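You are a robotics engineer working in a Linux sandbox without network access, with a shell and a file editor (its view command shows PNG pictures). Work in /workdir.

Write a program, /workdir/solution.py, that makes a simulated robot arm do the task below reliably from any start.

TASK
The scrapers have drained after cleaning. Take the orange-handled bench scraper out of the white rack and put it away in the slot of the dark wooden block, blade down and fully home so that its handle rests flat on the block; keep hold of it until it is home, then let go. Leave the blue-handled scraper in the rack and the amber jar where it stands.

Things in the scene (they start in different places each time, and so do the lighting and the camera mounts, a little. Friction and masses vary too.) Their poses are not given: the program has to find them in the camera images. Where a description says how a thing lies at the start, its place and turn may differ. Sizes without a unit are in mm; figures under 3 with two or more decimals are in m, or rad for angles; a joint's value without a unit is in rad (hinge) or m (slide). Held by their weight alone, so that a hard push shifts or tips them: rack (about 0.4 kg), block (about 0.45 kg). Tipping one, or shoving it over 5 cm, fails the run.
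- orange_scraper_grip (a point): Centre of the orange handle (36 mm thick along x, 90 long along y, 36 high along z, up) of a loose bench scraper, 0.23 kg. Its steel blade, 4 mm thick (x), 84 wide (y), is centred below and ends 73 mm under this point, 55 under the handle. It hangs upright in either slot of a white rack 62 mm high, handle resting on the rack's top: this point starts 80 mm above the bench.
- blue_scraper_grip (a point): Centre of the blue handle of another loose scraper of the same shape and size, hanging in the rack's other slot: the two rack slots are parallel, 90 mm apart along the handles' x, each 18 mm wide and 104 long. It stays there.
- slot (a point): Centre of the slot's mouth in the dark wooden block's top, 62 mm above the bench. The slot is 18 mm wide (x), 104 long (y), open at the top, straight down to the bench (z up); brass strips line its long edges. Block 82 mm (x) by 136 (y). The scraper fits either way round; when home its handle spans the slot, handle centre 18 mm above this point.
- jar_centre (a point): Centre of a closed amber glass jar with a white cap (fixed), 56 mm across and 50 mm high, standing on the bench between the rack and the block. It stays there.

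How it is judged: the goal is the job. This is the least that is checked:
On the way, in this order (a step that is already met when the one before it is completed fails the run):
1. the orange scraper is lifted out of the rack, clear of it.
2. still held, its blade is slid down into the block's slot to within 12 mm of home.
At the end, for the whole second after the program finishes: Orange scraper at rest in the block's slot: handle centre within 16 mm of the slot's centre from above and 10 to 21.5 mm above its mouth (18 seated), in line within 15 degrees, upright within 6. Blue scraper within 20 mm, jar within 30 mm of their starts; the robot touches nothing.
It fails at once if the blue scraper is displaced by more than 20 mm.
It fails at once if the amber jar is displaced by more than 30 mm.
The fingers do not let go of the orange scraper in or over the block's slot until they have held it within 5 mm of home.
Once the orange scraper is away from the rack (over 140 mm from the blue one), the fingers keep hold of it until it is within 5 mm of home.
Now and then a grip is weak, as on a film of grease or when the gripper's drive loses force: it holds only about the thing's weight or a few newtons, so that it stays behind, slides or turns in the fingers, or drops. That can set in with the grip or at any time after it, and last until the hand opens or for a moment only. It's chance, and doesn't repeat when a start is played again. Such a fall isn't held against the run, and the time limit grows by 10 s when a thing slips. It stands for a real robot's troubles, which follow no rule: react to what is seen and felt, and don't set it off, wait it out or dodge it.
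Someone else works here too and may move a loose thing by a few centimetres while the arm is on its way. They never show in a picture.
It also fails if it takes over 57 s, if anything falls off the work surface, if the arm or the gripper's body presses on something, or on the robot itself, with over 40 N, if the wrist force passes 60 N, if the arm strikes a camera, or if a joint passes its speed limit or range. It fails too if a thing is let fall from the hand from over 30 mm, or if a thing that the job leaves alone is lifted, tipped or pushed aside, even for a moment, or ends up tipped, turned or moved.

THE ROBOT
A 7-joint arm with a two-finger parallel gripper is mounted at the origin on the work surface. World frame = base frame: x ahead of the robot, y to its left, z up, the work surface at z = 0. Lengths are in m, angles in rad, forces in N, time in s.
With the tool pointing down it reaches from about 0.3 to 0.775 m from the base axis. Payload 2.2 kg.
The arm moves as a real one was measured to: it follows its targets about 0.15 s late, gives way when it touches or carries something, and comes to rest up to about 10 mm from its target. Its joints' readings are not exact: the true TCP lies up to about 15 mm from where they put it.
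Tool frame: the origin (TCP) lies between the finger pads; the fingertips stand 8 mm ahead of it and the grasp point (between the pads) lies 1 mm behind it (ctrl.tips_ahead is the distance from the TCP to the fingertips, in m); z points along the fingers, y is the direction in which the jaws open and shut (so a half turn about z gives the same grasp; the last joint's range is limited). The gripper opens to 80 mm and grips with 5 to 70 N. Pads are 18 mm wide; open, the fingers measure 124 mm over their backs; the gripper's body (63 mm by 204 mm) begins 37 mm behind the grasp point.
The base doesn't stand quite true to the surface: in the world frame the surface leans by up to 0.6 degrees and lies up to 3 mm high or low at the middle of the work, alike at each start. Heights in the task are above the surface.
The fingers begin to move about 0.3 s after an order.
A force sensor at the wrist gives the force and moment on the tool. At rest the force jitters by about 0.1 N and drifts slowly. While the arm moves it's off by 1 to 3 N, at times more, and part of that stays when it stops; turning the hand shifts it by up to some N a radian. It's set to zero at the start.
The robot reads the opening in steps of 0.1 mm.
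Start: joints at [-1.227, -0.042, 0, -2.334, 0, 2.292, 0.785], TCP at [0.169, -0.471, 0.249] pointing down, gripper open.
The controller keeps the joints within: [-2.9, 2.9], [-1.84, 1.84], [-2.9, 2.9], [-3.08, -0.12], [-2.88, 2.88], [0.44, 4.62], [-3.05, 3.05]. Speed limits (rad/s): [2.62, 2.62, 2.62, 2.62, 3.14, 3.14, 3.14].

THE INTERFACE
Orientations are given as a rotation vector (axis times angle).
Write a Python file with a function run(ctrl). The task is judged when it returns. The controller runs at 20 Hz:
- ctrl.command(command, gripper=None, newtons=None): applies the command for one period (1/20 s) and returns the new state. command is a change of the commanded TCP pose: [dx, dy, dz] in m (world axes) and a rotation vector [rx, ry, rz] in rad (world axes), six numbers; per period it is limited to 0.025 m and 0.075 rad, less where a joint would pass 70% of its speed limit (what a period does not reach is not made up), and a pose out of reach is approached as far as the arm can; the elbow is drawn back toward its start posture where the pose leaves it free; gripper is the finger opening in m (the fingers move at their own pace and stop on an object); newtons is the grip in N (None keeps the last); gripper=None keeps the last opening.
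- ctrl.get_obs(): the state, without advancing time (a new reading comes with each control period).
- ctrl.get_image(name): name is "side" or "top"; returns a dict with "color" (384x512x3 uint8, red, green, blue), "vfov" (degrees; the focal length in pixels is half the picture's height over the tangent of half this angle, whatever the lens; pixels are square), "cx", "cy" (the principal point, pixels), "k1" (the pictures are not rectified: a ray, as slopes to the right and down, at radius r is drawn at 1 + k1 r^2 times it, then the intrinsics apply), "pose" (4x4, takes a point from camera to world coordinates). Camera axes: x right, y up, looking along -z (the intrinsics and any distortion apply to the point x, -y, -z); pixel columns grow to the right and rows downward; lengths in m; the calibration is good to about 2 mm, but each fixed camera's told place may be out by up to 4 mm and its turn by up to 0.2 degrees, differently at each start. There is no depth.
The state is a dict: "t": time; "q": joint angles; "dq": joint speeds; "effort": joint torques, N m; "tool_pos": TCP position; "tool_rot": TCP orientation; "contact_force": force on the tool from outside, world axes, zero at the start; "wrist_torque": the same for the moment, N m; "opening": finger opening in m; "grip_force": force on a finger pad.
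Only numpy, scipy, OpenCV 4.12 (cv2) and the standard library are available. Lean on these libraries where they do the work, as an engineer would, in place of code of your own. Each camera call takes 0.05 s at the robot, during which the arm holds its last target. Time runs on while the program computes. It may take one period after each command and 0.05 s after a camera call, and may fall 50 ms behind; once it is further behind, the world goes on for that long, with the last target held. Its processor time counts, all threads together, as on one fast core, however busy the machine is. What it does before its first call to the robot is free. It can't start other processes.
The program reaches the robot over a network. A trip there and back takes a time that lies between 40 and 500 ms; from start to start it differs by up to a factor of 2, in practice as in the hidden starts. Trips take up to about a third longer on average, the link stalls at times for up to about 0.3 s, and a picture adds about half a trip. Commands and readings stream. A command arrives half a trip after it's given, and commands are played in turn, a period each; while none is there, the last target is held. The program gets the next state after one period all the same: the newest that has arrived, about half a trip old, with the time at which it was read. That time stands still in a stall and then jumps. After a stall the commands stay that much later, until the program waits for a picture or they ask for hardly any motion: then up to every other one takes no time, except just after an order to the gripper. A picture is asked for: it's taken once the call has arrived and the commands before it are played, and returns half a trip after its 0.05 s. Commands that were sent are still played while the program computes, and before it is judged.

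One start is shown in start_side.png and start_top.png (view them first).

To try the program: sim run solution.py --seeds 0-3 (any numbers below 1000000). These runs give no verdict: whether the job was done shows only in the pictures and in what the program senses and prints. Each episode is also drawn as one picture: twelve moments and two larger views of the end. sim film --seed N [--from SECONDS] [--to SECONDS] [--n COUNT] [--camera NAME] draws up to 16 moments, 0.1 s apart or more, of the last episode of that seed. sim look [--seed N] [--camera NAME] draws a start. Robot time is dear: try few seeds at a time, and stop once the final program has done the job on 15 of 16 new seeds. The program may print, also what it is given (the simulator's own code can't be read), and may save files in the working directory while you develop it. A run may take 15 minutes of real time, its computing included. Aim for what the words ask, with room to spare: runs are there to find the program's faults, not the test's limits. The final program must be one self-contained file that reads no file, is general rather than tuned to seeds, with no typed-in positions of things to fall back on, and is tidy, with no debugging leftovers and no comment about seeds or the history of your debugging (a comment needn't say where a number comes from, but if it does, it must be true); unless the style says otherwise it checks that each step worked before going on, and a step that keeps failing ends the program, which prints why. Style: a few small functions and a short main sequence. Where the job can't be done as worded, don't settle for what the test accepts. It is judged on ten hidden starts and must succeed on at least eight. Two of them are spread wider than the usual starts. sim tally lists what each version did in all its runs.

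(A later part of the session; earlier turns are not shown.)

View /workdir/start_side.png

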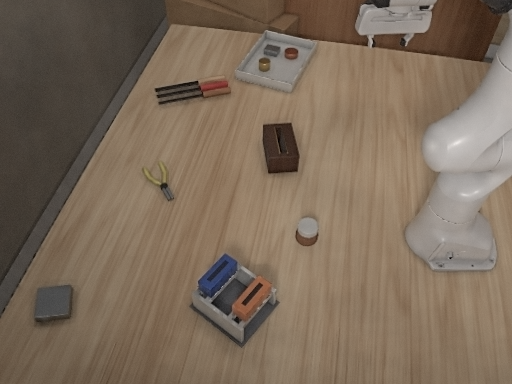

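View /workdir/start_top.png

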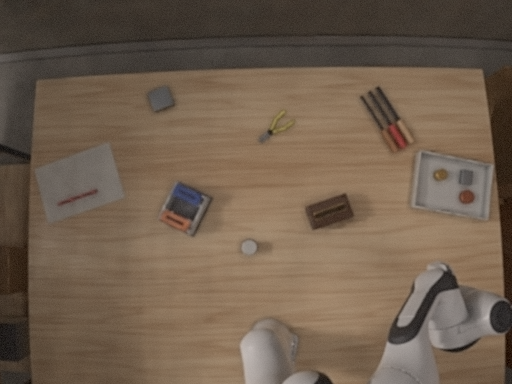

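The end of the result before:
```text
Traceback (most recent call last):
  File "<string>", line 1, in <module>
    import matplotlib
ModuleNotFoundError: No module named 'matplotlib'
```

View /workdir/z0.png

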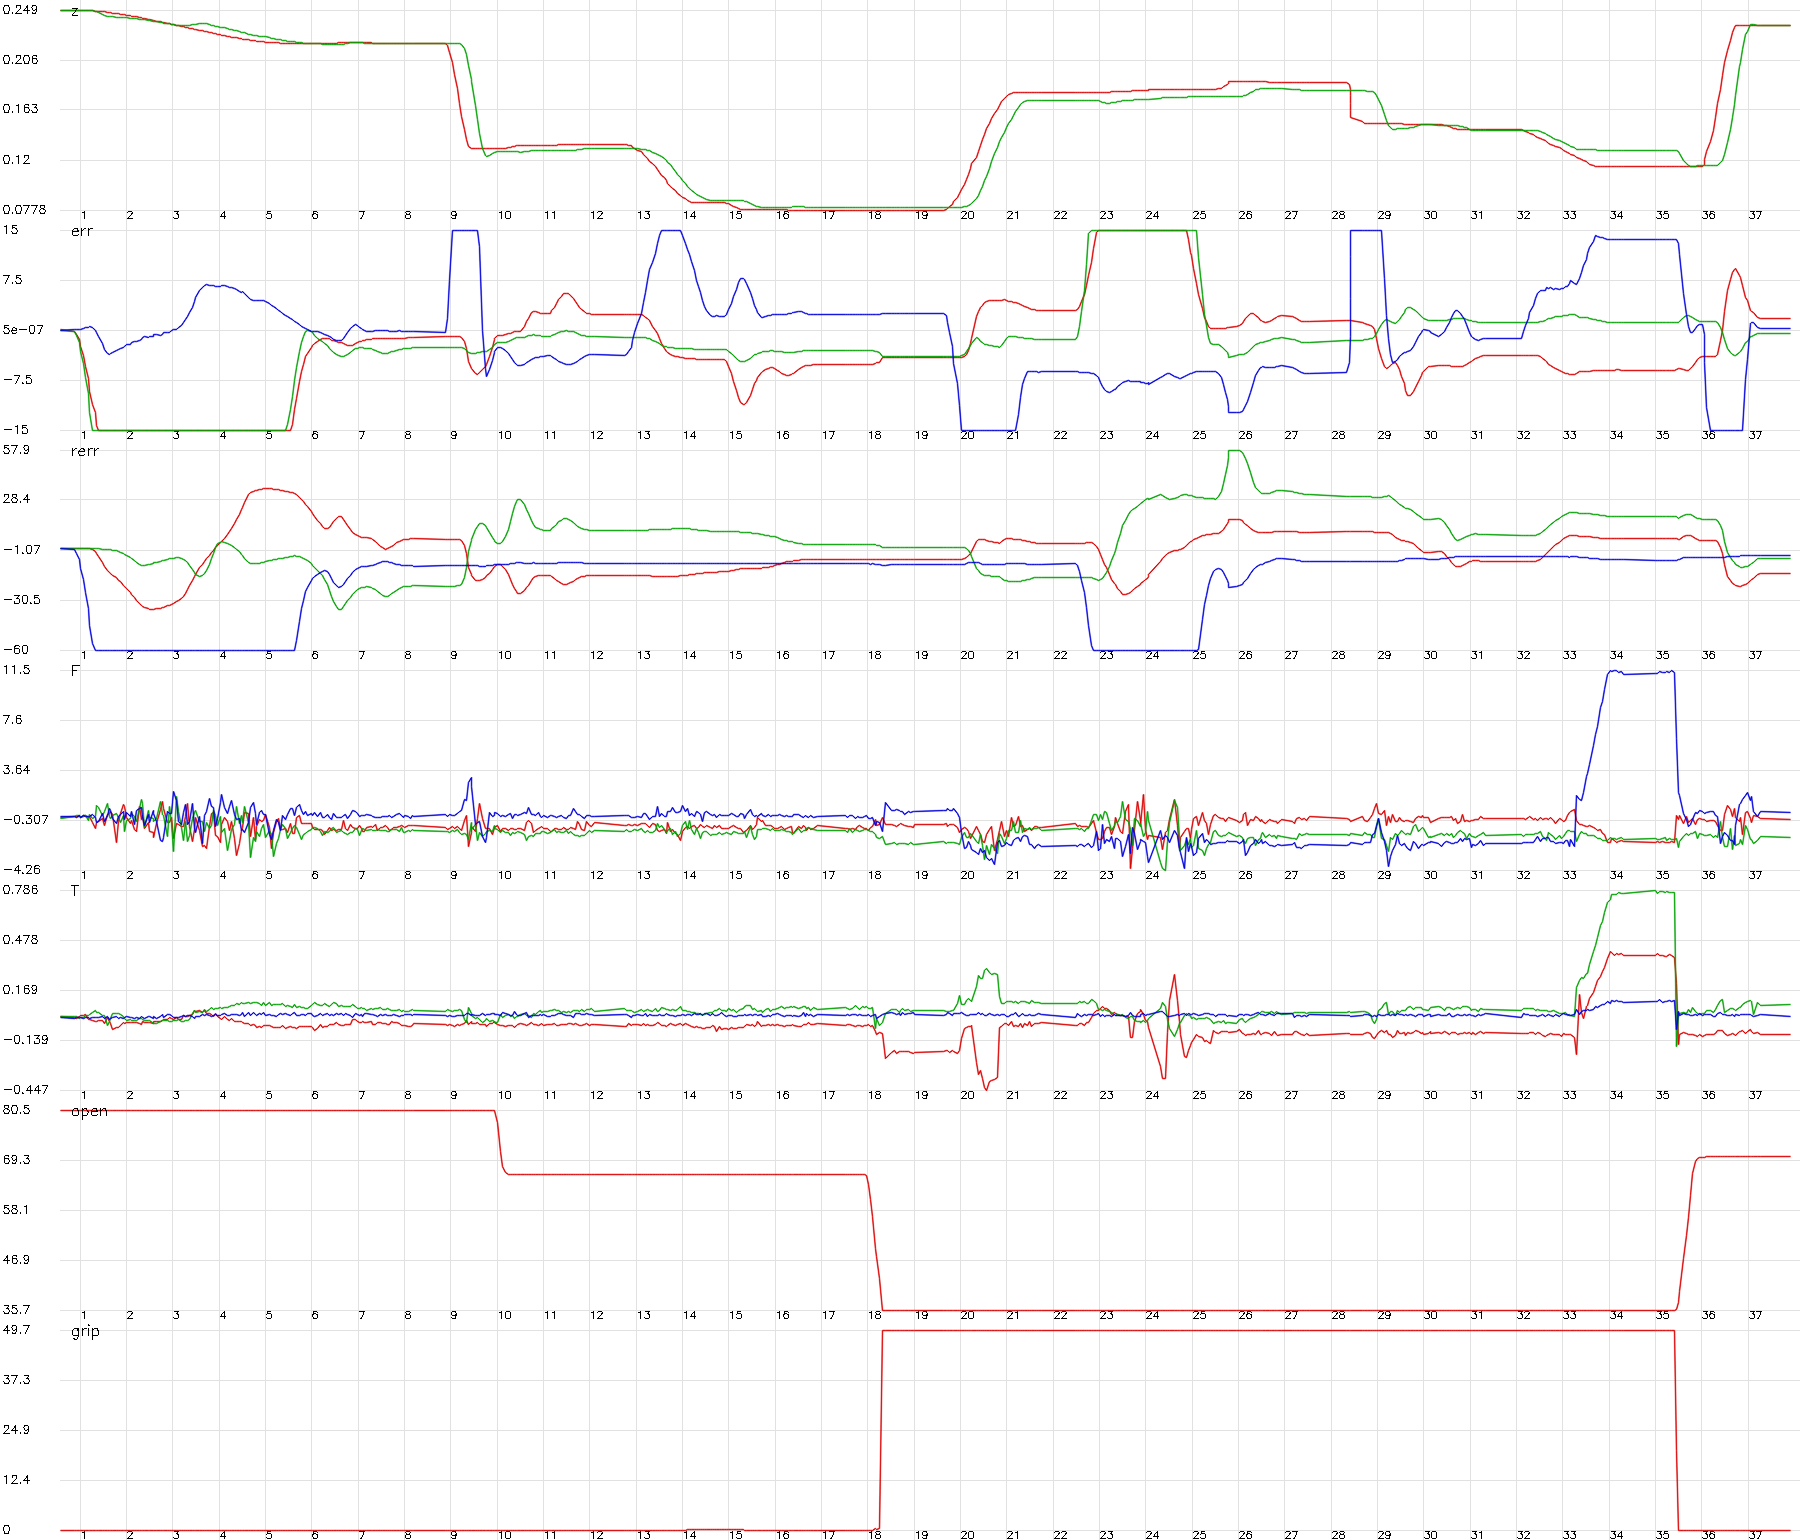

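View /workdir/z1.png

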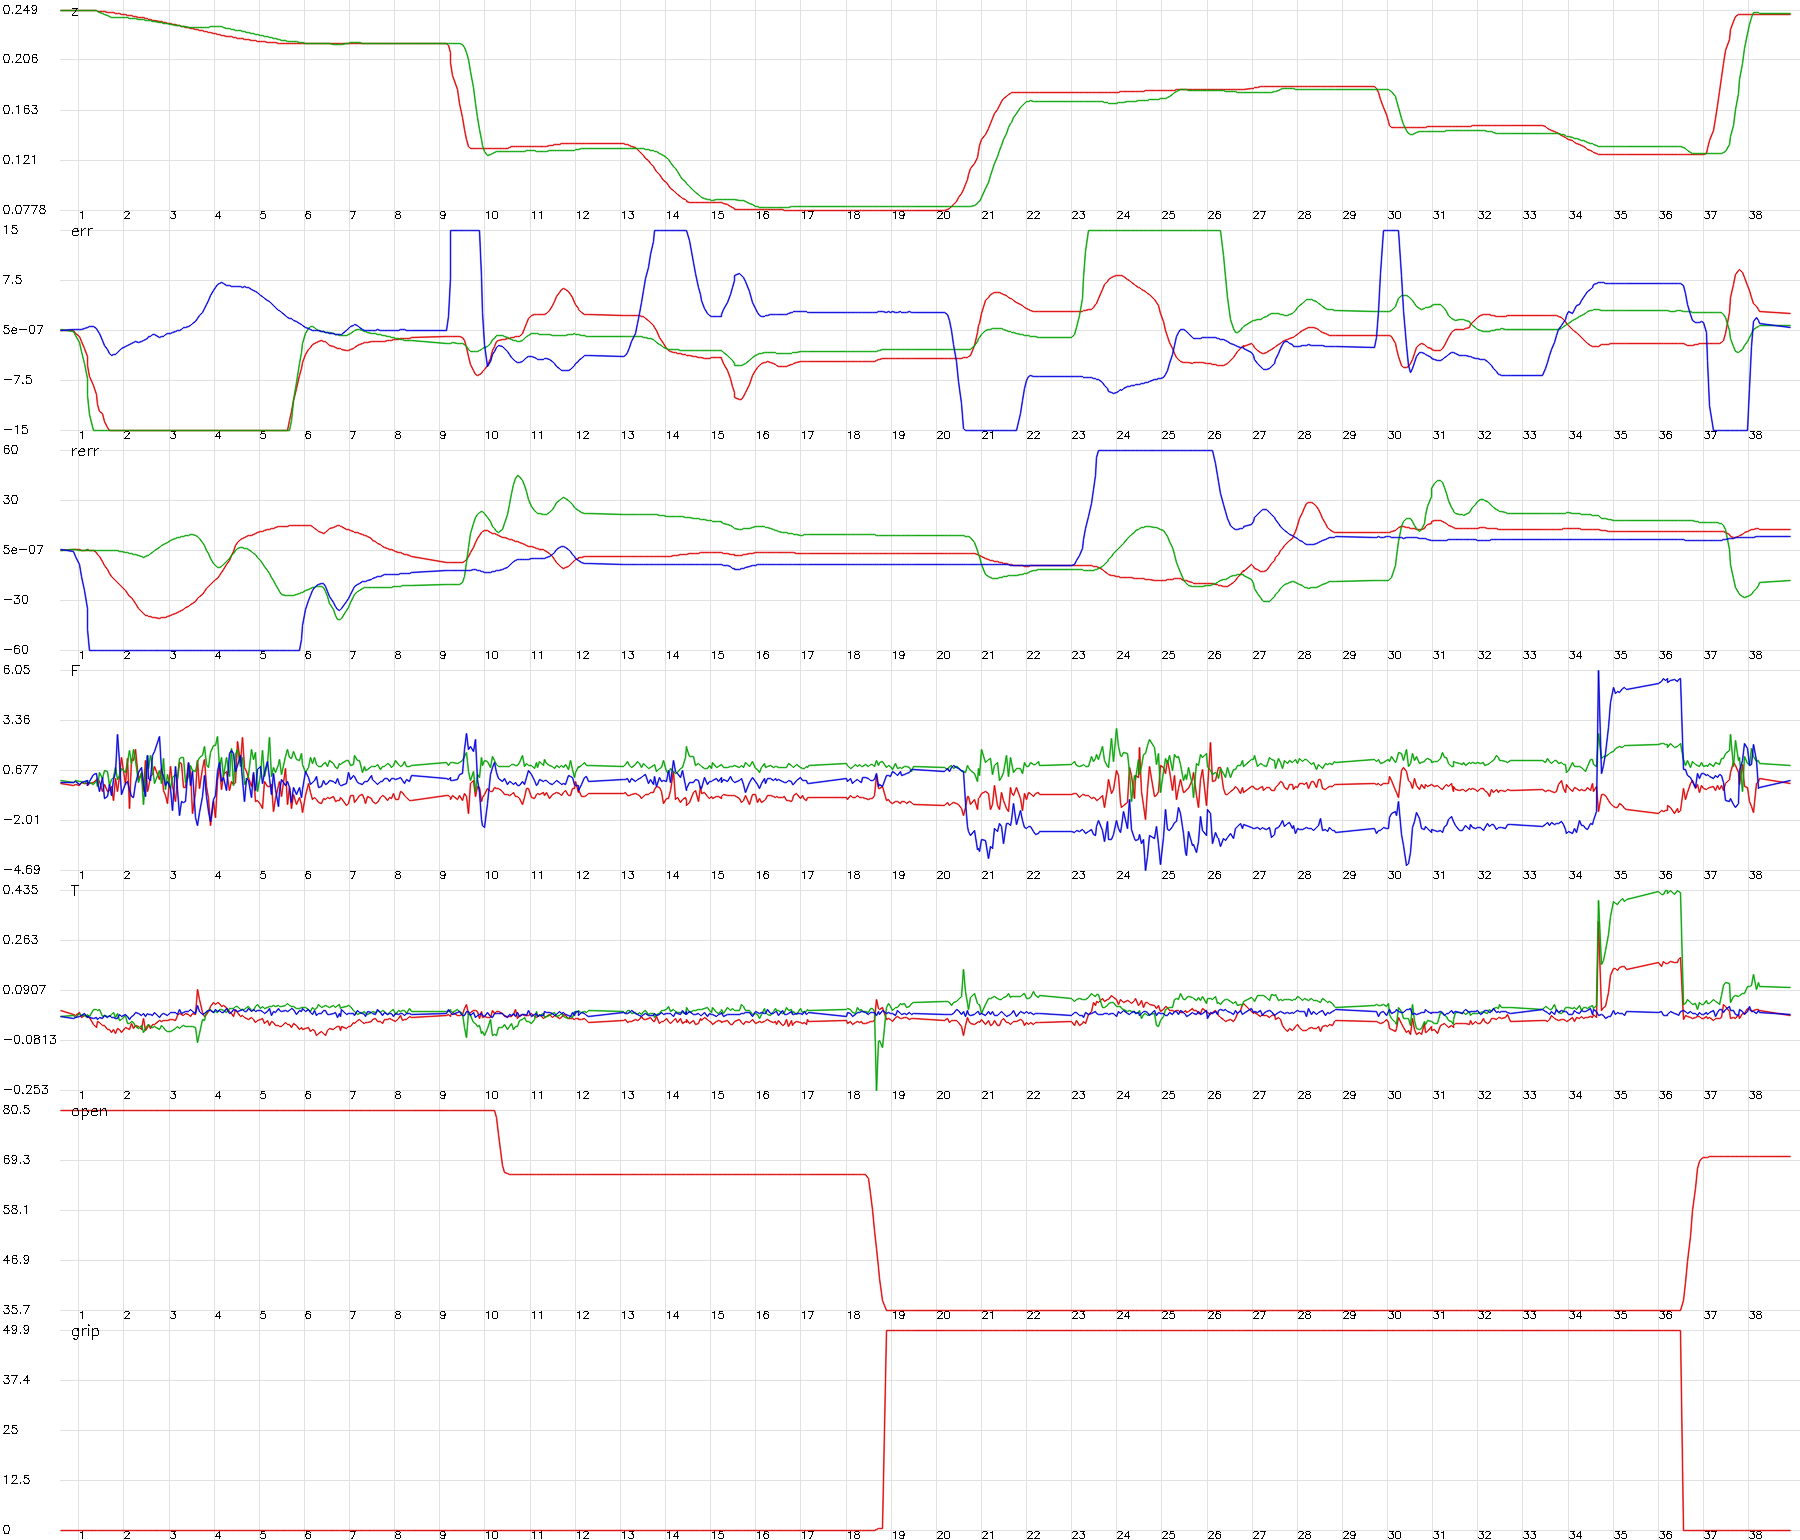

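```bash
cd /workdir; cat vis.py > ex2.py; cat >> ex2.py <<'E'
import pickle,time
from collections import deque
DOWN=Rot.from_matrix([[0,1,0],[1,0,0],[0,0,-1]])
def rot_of(p): return Rot.from_euler('xyz',p[3:])*DOWN
def pose_of(o): return np.r_[o['tool_pos'],(Rot.from_rotvec(o['tool_rot'])*DOWN.inv()).as_euler('xyz')]
class Arm:
    def __init__(s,c):
        s.c=c; s.o=c.get_obs(); s.cmd=pose_of(s.o); s.ref=s.cmd.copy(); s.trim=np.zeros(6); s.recent=deque([s.ref],12); s.log=[]; s.shots=[]
    def step(s,p,trim=1,**k):
        s.ref=p; s.recent.append(p); now=pose_of(s.o)
        err=np.clip(now,np.min(s.recent,0),np.max(s.recent,0))-now
        s.trim=np.clip(s.trim+.07*trim*err,-np.array([.012]*3+[.05]*3),[.012]*3+[.05]*3)
        c=p+s.trim
        d=np.r_[c[:3]-s.cmd[:3],(rot_of(c)*rot_of(s.cmd).inv()).as_rotvec()]
        s.o=s.c.command(d,**k); s.cmd=c; s.log.append((p,s.o))
    def move(s,p,v=.35,w=1.2,**k):
        a=s.ref.copy(); p=np.array(p,float)
        T=max(np.linalg.norm(p[:3]-a[:3])/v,np.linalg.norm(p[3:]-a[3:])/w,.3)*1.5
        n=int(T*20)+1
        for i in range(1,n+1):
            u=i/n; s.step(a+(p-a)*(3*u*u-2*u**3),**k)
    def hold(s,T,**k):
        for i in range(int(T*20)): s.step(s.ref,**k)
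    def snap(s,tag,names=('side',)):
        d={n:s.c.get_image(n) for n in names}; s.hold(.05); s.shots.append((tag,d,s.o)); return [View(d[n]) for n in d]
    def touch(s):
        f0=np.median([o['contact_force'][2] for p,o in s.log[-6:]])
        for i in range(70):
            s.step(s.ref-[0,0,.0013,0,0,0],trim=np.array([1,1,0,1,1,1]))
            if s.o['contact_force'][2]-f0>2.5: break
        z=s.o['tool_pos'][2]; s.hold(.4,trim=0); print('touch',z,s.o['tool_pos'],s.o['contact_force'][2]-f0); return z
def run(ctrl):
    A=Arm(ctrl); V=A.snap('start',('side','top')); F={}
    for name,size,top,cap,least in (('orange',HANDLE,.098,.25,.08),('dark',BLOCK,.062,.5,.15)):
        sc,p,a=search(V,name,size,top,cap); p=p-[0,0,size[2]/2]
        P,R,g,q=fit(V[:1],name,size,p,yawed(a),[1,1,0,0,0,1,1],least); F[name]=np.r_[P,0,0,R.as_rotvec()[2]]
    print(F,ctrl.get_obs()['t'])
    up=lambda p,h:p+[0,0,h,0,0,0]
    H,B=F['orange'],F['dark']
    for tag,P,top in (('B',B+[.025*np.cos(B[5]),.025*np.sin(B[5]),0,0,0,0],.062),('H',H,.098)):
        d=P[:3]-V[0].eye
        A.move([P[0],P[1],.19,.45,0,np.arctan2(d[0],-d[1])],gripper=.08); A.hold(.7); A.snap('show'+tag)
        A.move([P[0],P[1],.17,0,0,np.arctan2(d[0],-d[1])],gripper=.08); A.hold(.7); A.snap('plain'+tag)
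        A.move([P[0],P[1],top+.035,0,0,P[5]],gripper=0.0,newtons=10,v=.15); A.hold(.6)
        F['z'+tag]=A.touch()-top-.008; A.snap('touch'+tag); A.move(up(A.ref,.09))
    print(F)
    pickle.dump((F,A.log,A.shots),open('d/f%d.pkl'%time.time_ns(),'wb'))
E
sim run ex2.py --seeds 2-5
cat > z4.py <<'E'
from ex2 import *
import glob,sys
rows=[]
for k,f in enumerate(sorted(glob.glob('d/f*.pkl'))):
  F,log,shots=pickle.load(open(f,'rb'))
  T=[]
  for tag,d,o in shots:
    if tag not in('showB','showH','plainH','touchH'): continue
    n='side';v=View(d[n]); p=o['tool_pos']; c=v.project(p).round().astype(int); r=35
    im=cv2.copyMakeBorder(d[n]['color'][:,:,::-1],r,r,r,r,0)[c[1]:c[1]+2*r,c[0]:c[0]+2*r]
    im=cv2.resize(im,None,fx=7,fy=7,interpolation=cv2.INTER_CUBIC)
    R=Rot.from_rotvec(o['tool_rot']); h=o['opening']/2
    for q in [[0,0,0]]+[[a*.009,b*h,c*.009-.001] for a in(1,-1) for b in (1,-1) for c in (1,-1)]:
        x=(v.project(p+R.apply(q))-c+r+.5)*7; cv2.circle(im,tuple(int(u) for u in x),2,(0,255,0),-1)
    cv2.putText(im,tag,(5,20),0,.7,(0,0,255),2); T.append(im)
  rows.append(np.hstack(T))
cv2.imwrite('z.png',np.vstack(rows))
E
python3 z4.py
```

View /workdir/z.png

```text
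seed 2: ran (22.0 s, 0.3 s of it while the program computed)
  peaks (forces smoothed over 0.04 s; joint_speed as a share of its limit): {'wrist_N': 13.53, 'joint_speed': 0.46}; upsets: ['block was moved 19 mm at 4.1 s']
  printed:
    {'orange': array([ 0.62094765,  0.10138691,  0.08      ,  0.        ,  0.        ,
           -0.41155975]), 'dark': array([ 0.62732302, -0.32530361,  0.031     ,  0.        ,  0.        ,
            0.56208835])} 0.8333
    touch 0.0752172702992458 [ 0.6480421  -0.31308169  0.07491998] 10.574823519371256
    touch 0.11376769872133471 [0.6221511  0.1013305  0.11356504] 10.85117039007465
    {'orange': array([ 0.62094765,  0.10138691,  0.08      ,  0.        ,  0.        ,
           -0.41155975]), 'dark': array([ 0.62732302, -0.32530361,  0.031     ,  0.        ,  0.        ,
            0.56208835]), 'zB': np.float64(0.005217270299245798), 'zH': np.float64(0.007767698721334711)}
seed 3: ran (21.77 s, 0.41 s of it while the program computed)
  peaks (forces smoothed over 0.04 s; joint_speed as a share of its limit): {'wrist_N': 13.56, 'joint_speed': 0.52}; upsets: ['block was moved 25 mm at 3.3 s']
  printed:
    {'orange': array([0.62145128, 0.08631987, 0.08      , 0.        , 0.        ,
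           0.07837549]), 'dark': array([ 0.62722647, -0.30962419,  0.031     ,  0.        ,  0.        ,
           -0.2578199 ])} 0.95
    touch 0.07526989005695844 [ 0.65164139 -0.31702125  0.07499538] 10.589454545898112
    touch 0.11355549501525275 [0.62198954 0.08702215 0.11328982] 12.565719162245774
    {'orange': array([0.62145128, 0.08631987, 0.08      , 0.        , 0.        ,
           0.07837549]), 'dark': array([ 0.62722647, -0.30962419,  0.031     ,  0.        ,  0.        ,
           -0.2578199 ]), 'zB': np.float64(0.005269890056958444), 'zH': np.float64(0.007555495015252746)}
seed 4: ran (22.82 s, 0.4 s of it while the program computed)
  peaks (forces smoothed over 0.04 s; joint_speed as a share of its limit): {'wrist_N': 13.74, 'joint_speed': 0.36}
  printed:
    {'orange': array([ 0.64176538,  0.2424549 ,  0.08      ,  0.        ,  0.        ,
           -0.43312054]), 'dark': array([ 0.59512166, -0.12259944,  0.031     ,  0.        ,  0.        ,
            0.56990059])} 1.1917
    touch 0.07578059935909406 [ 0.61590091 -0.10971977  0.07560264] 9.928824047409698
    touch 0.11579071851215725 [0.64264746 0.24263084 0.1155345 ] 11.341513369805627
    {'orange': array([ 0.64176538,  0.2424549 ,  0.08      ,  0.        ,  0.        ,
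           -0.43312054]), 'dark': array([ 0.59512166, -0.12259944,  0.031     ,  0.        ,  0.        ,
            0.56990059]), 'zB': np.float64(0.005780599359094064), 'zH': np.float64(0.009790718512157244)}
seed 5: ran (21.93 s, 0.42 s of it while the program computed)
  peaks (forces smoothed over 0.04 s; joint_speed as a share of its limit): {'wrist_N': 11.32, 'joint_speed': 0.4}
  printed:
    {'orange': array([ 0.51959772,  0.18740102,  0.08      ,  0.        ,  0.        ,
           -0.21811775]), 'dark': array([ 0.60083032, -0.24124393,  0.031     ,  0.        ,  0.        ,
           -0.13393794])} 1.1417
    touch 0.0752892316644516 [ 0.6263932  -0.24417749  0.07512791] 10.018494275063732
    touch 0.11359773919124848 [0.52061859 0.18708868 0.11343525] 9.869876835964696
    {'orange': array([ 0.51959772,  0.18740102,  0.08      ,  0.        ,  0.        ,
           -0.21811775]), 'dark': array([ 0.60083032, -0.24124393,  0.031     ,  0.        ,  0.        ,
           -0.13393794]), 'zB': np.float64(0.005289231664451603), 'zH': np.float64(0.007597739191248475)}
seed 2 drawn, picture: /workdir/pics/film_18_2.png
seed 3 drawn, picture: /workdir/pics/film_18_3.png
seed 4 drawn, picture: /workdir/pics/film_18_4.png
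seed 5 drawn, picture: /workdir/pics/film_18_5.png
4 run
```

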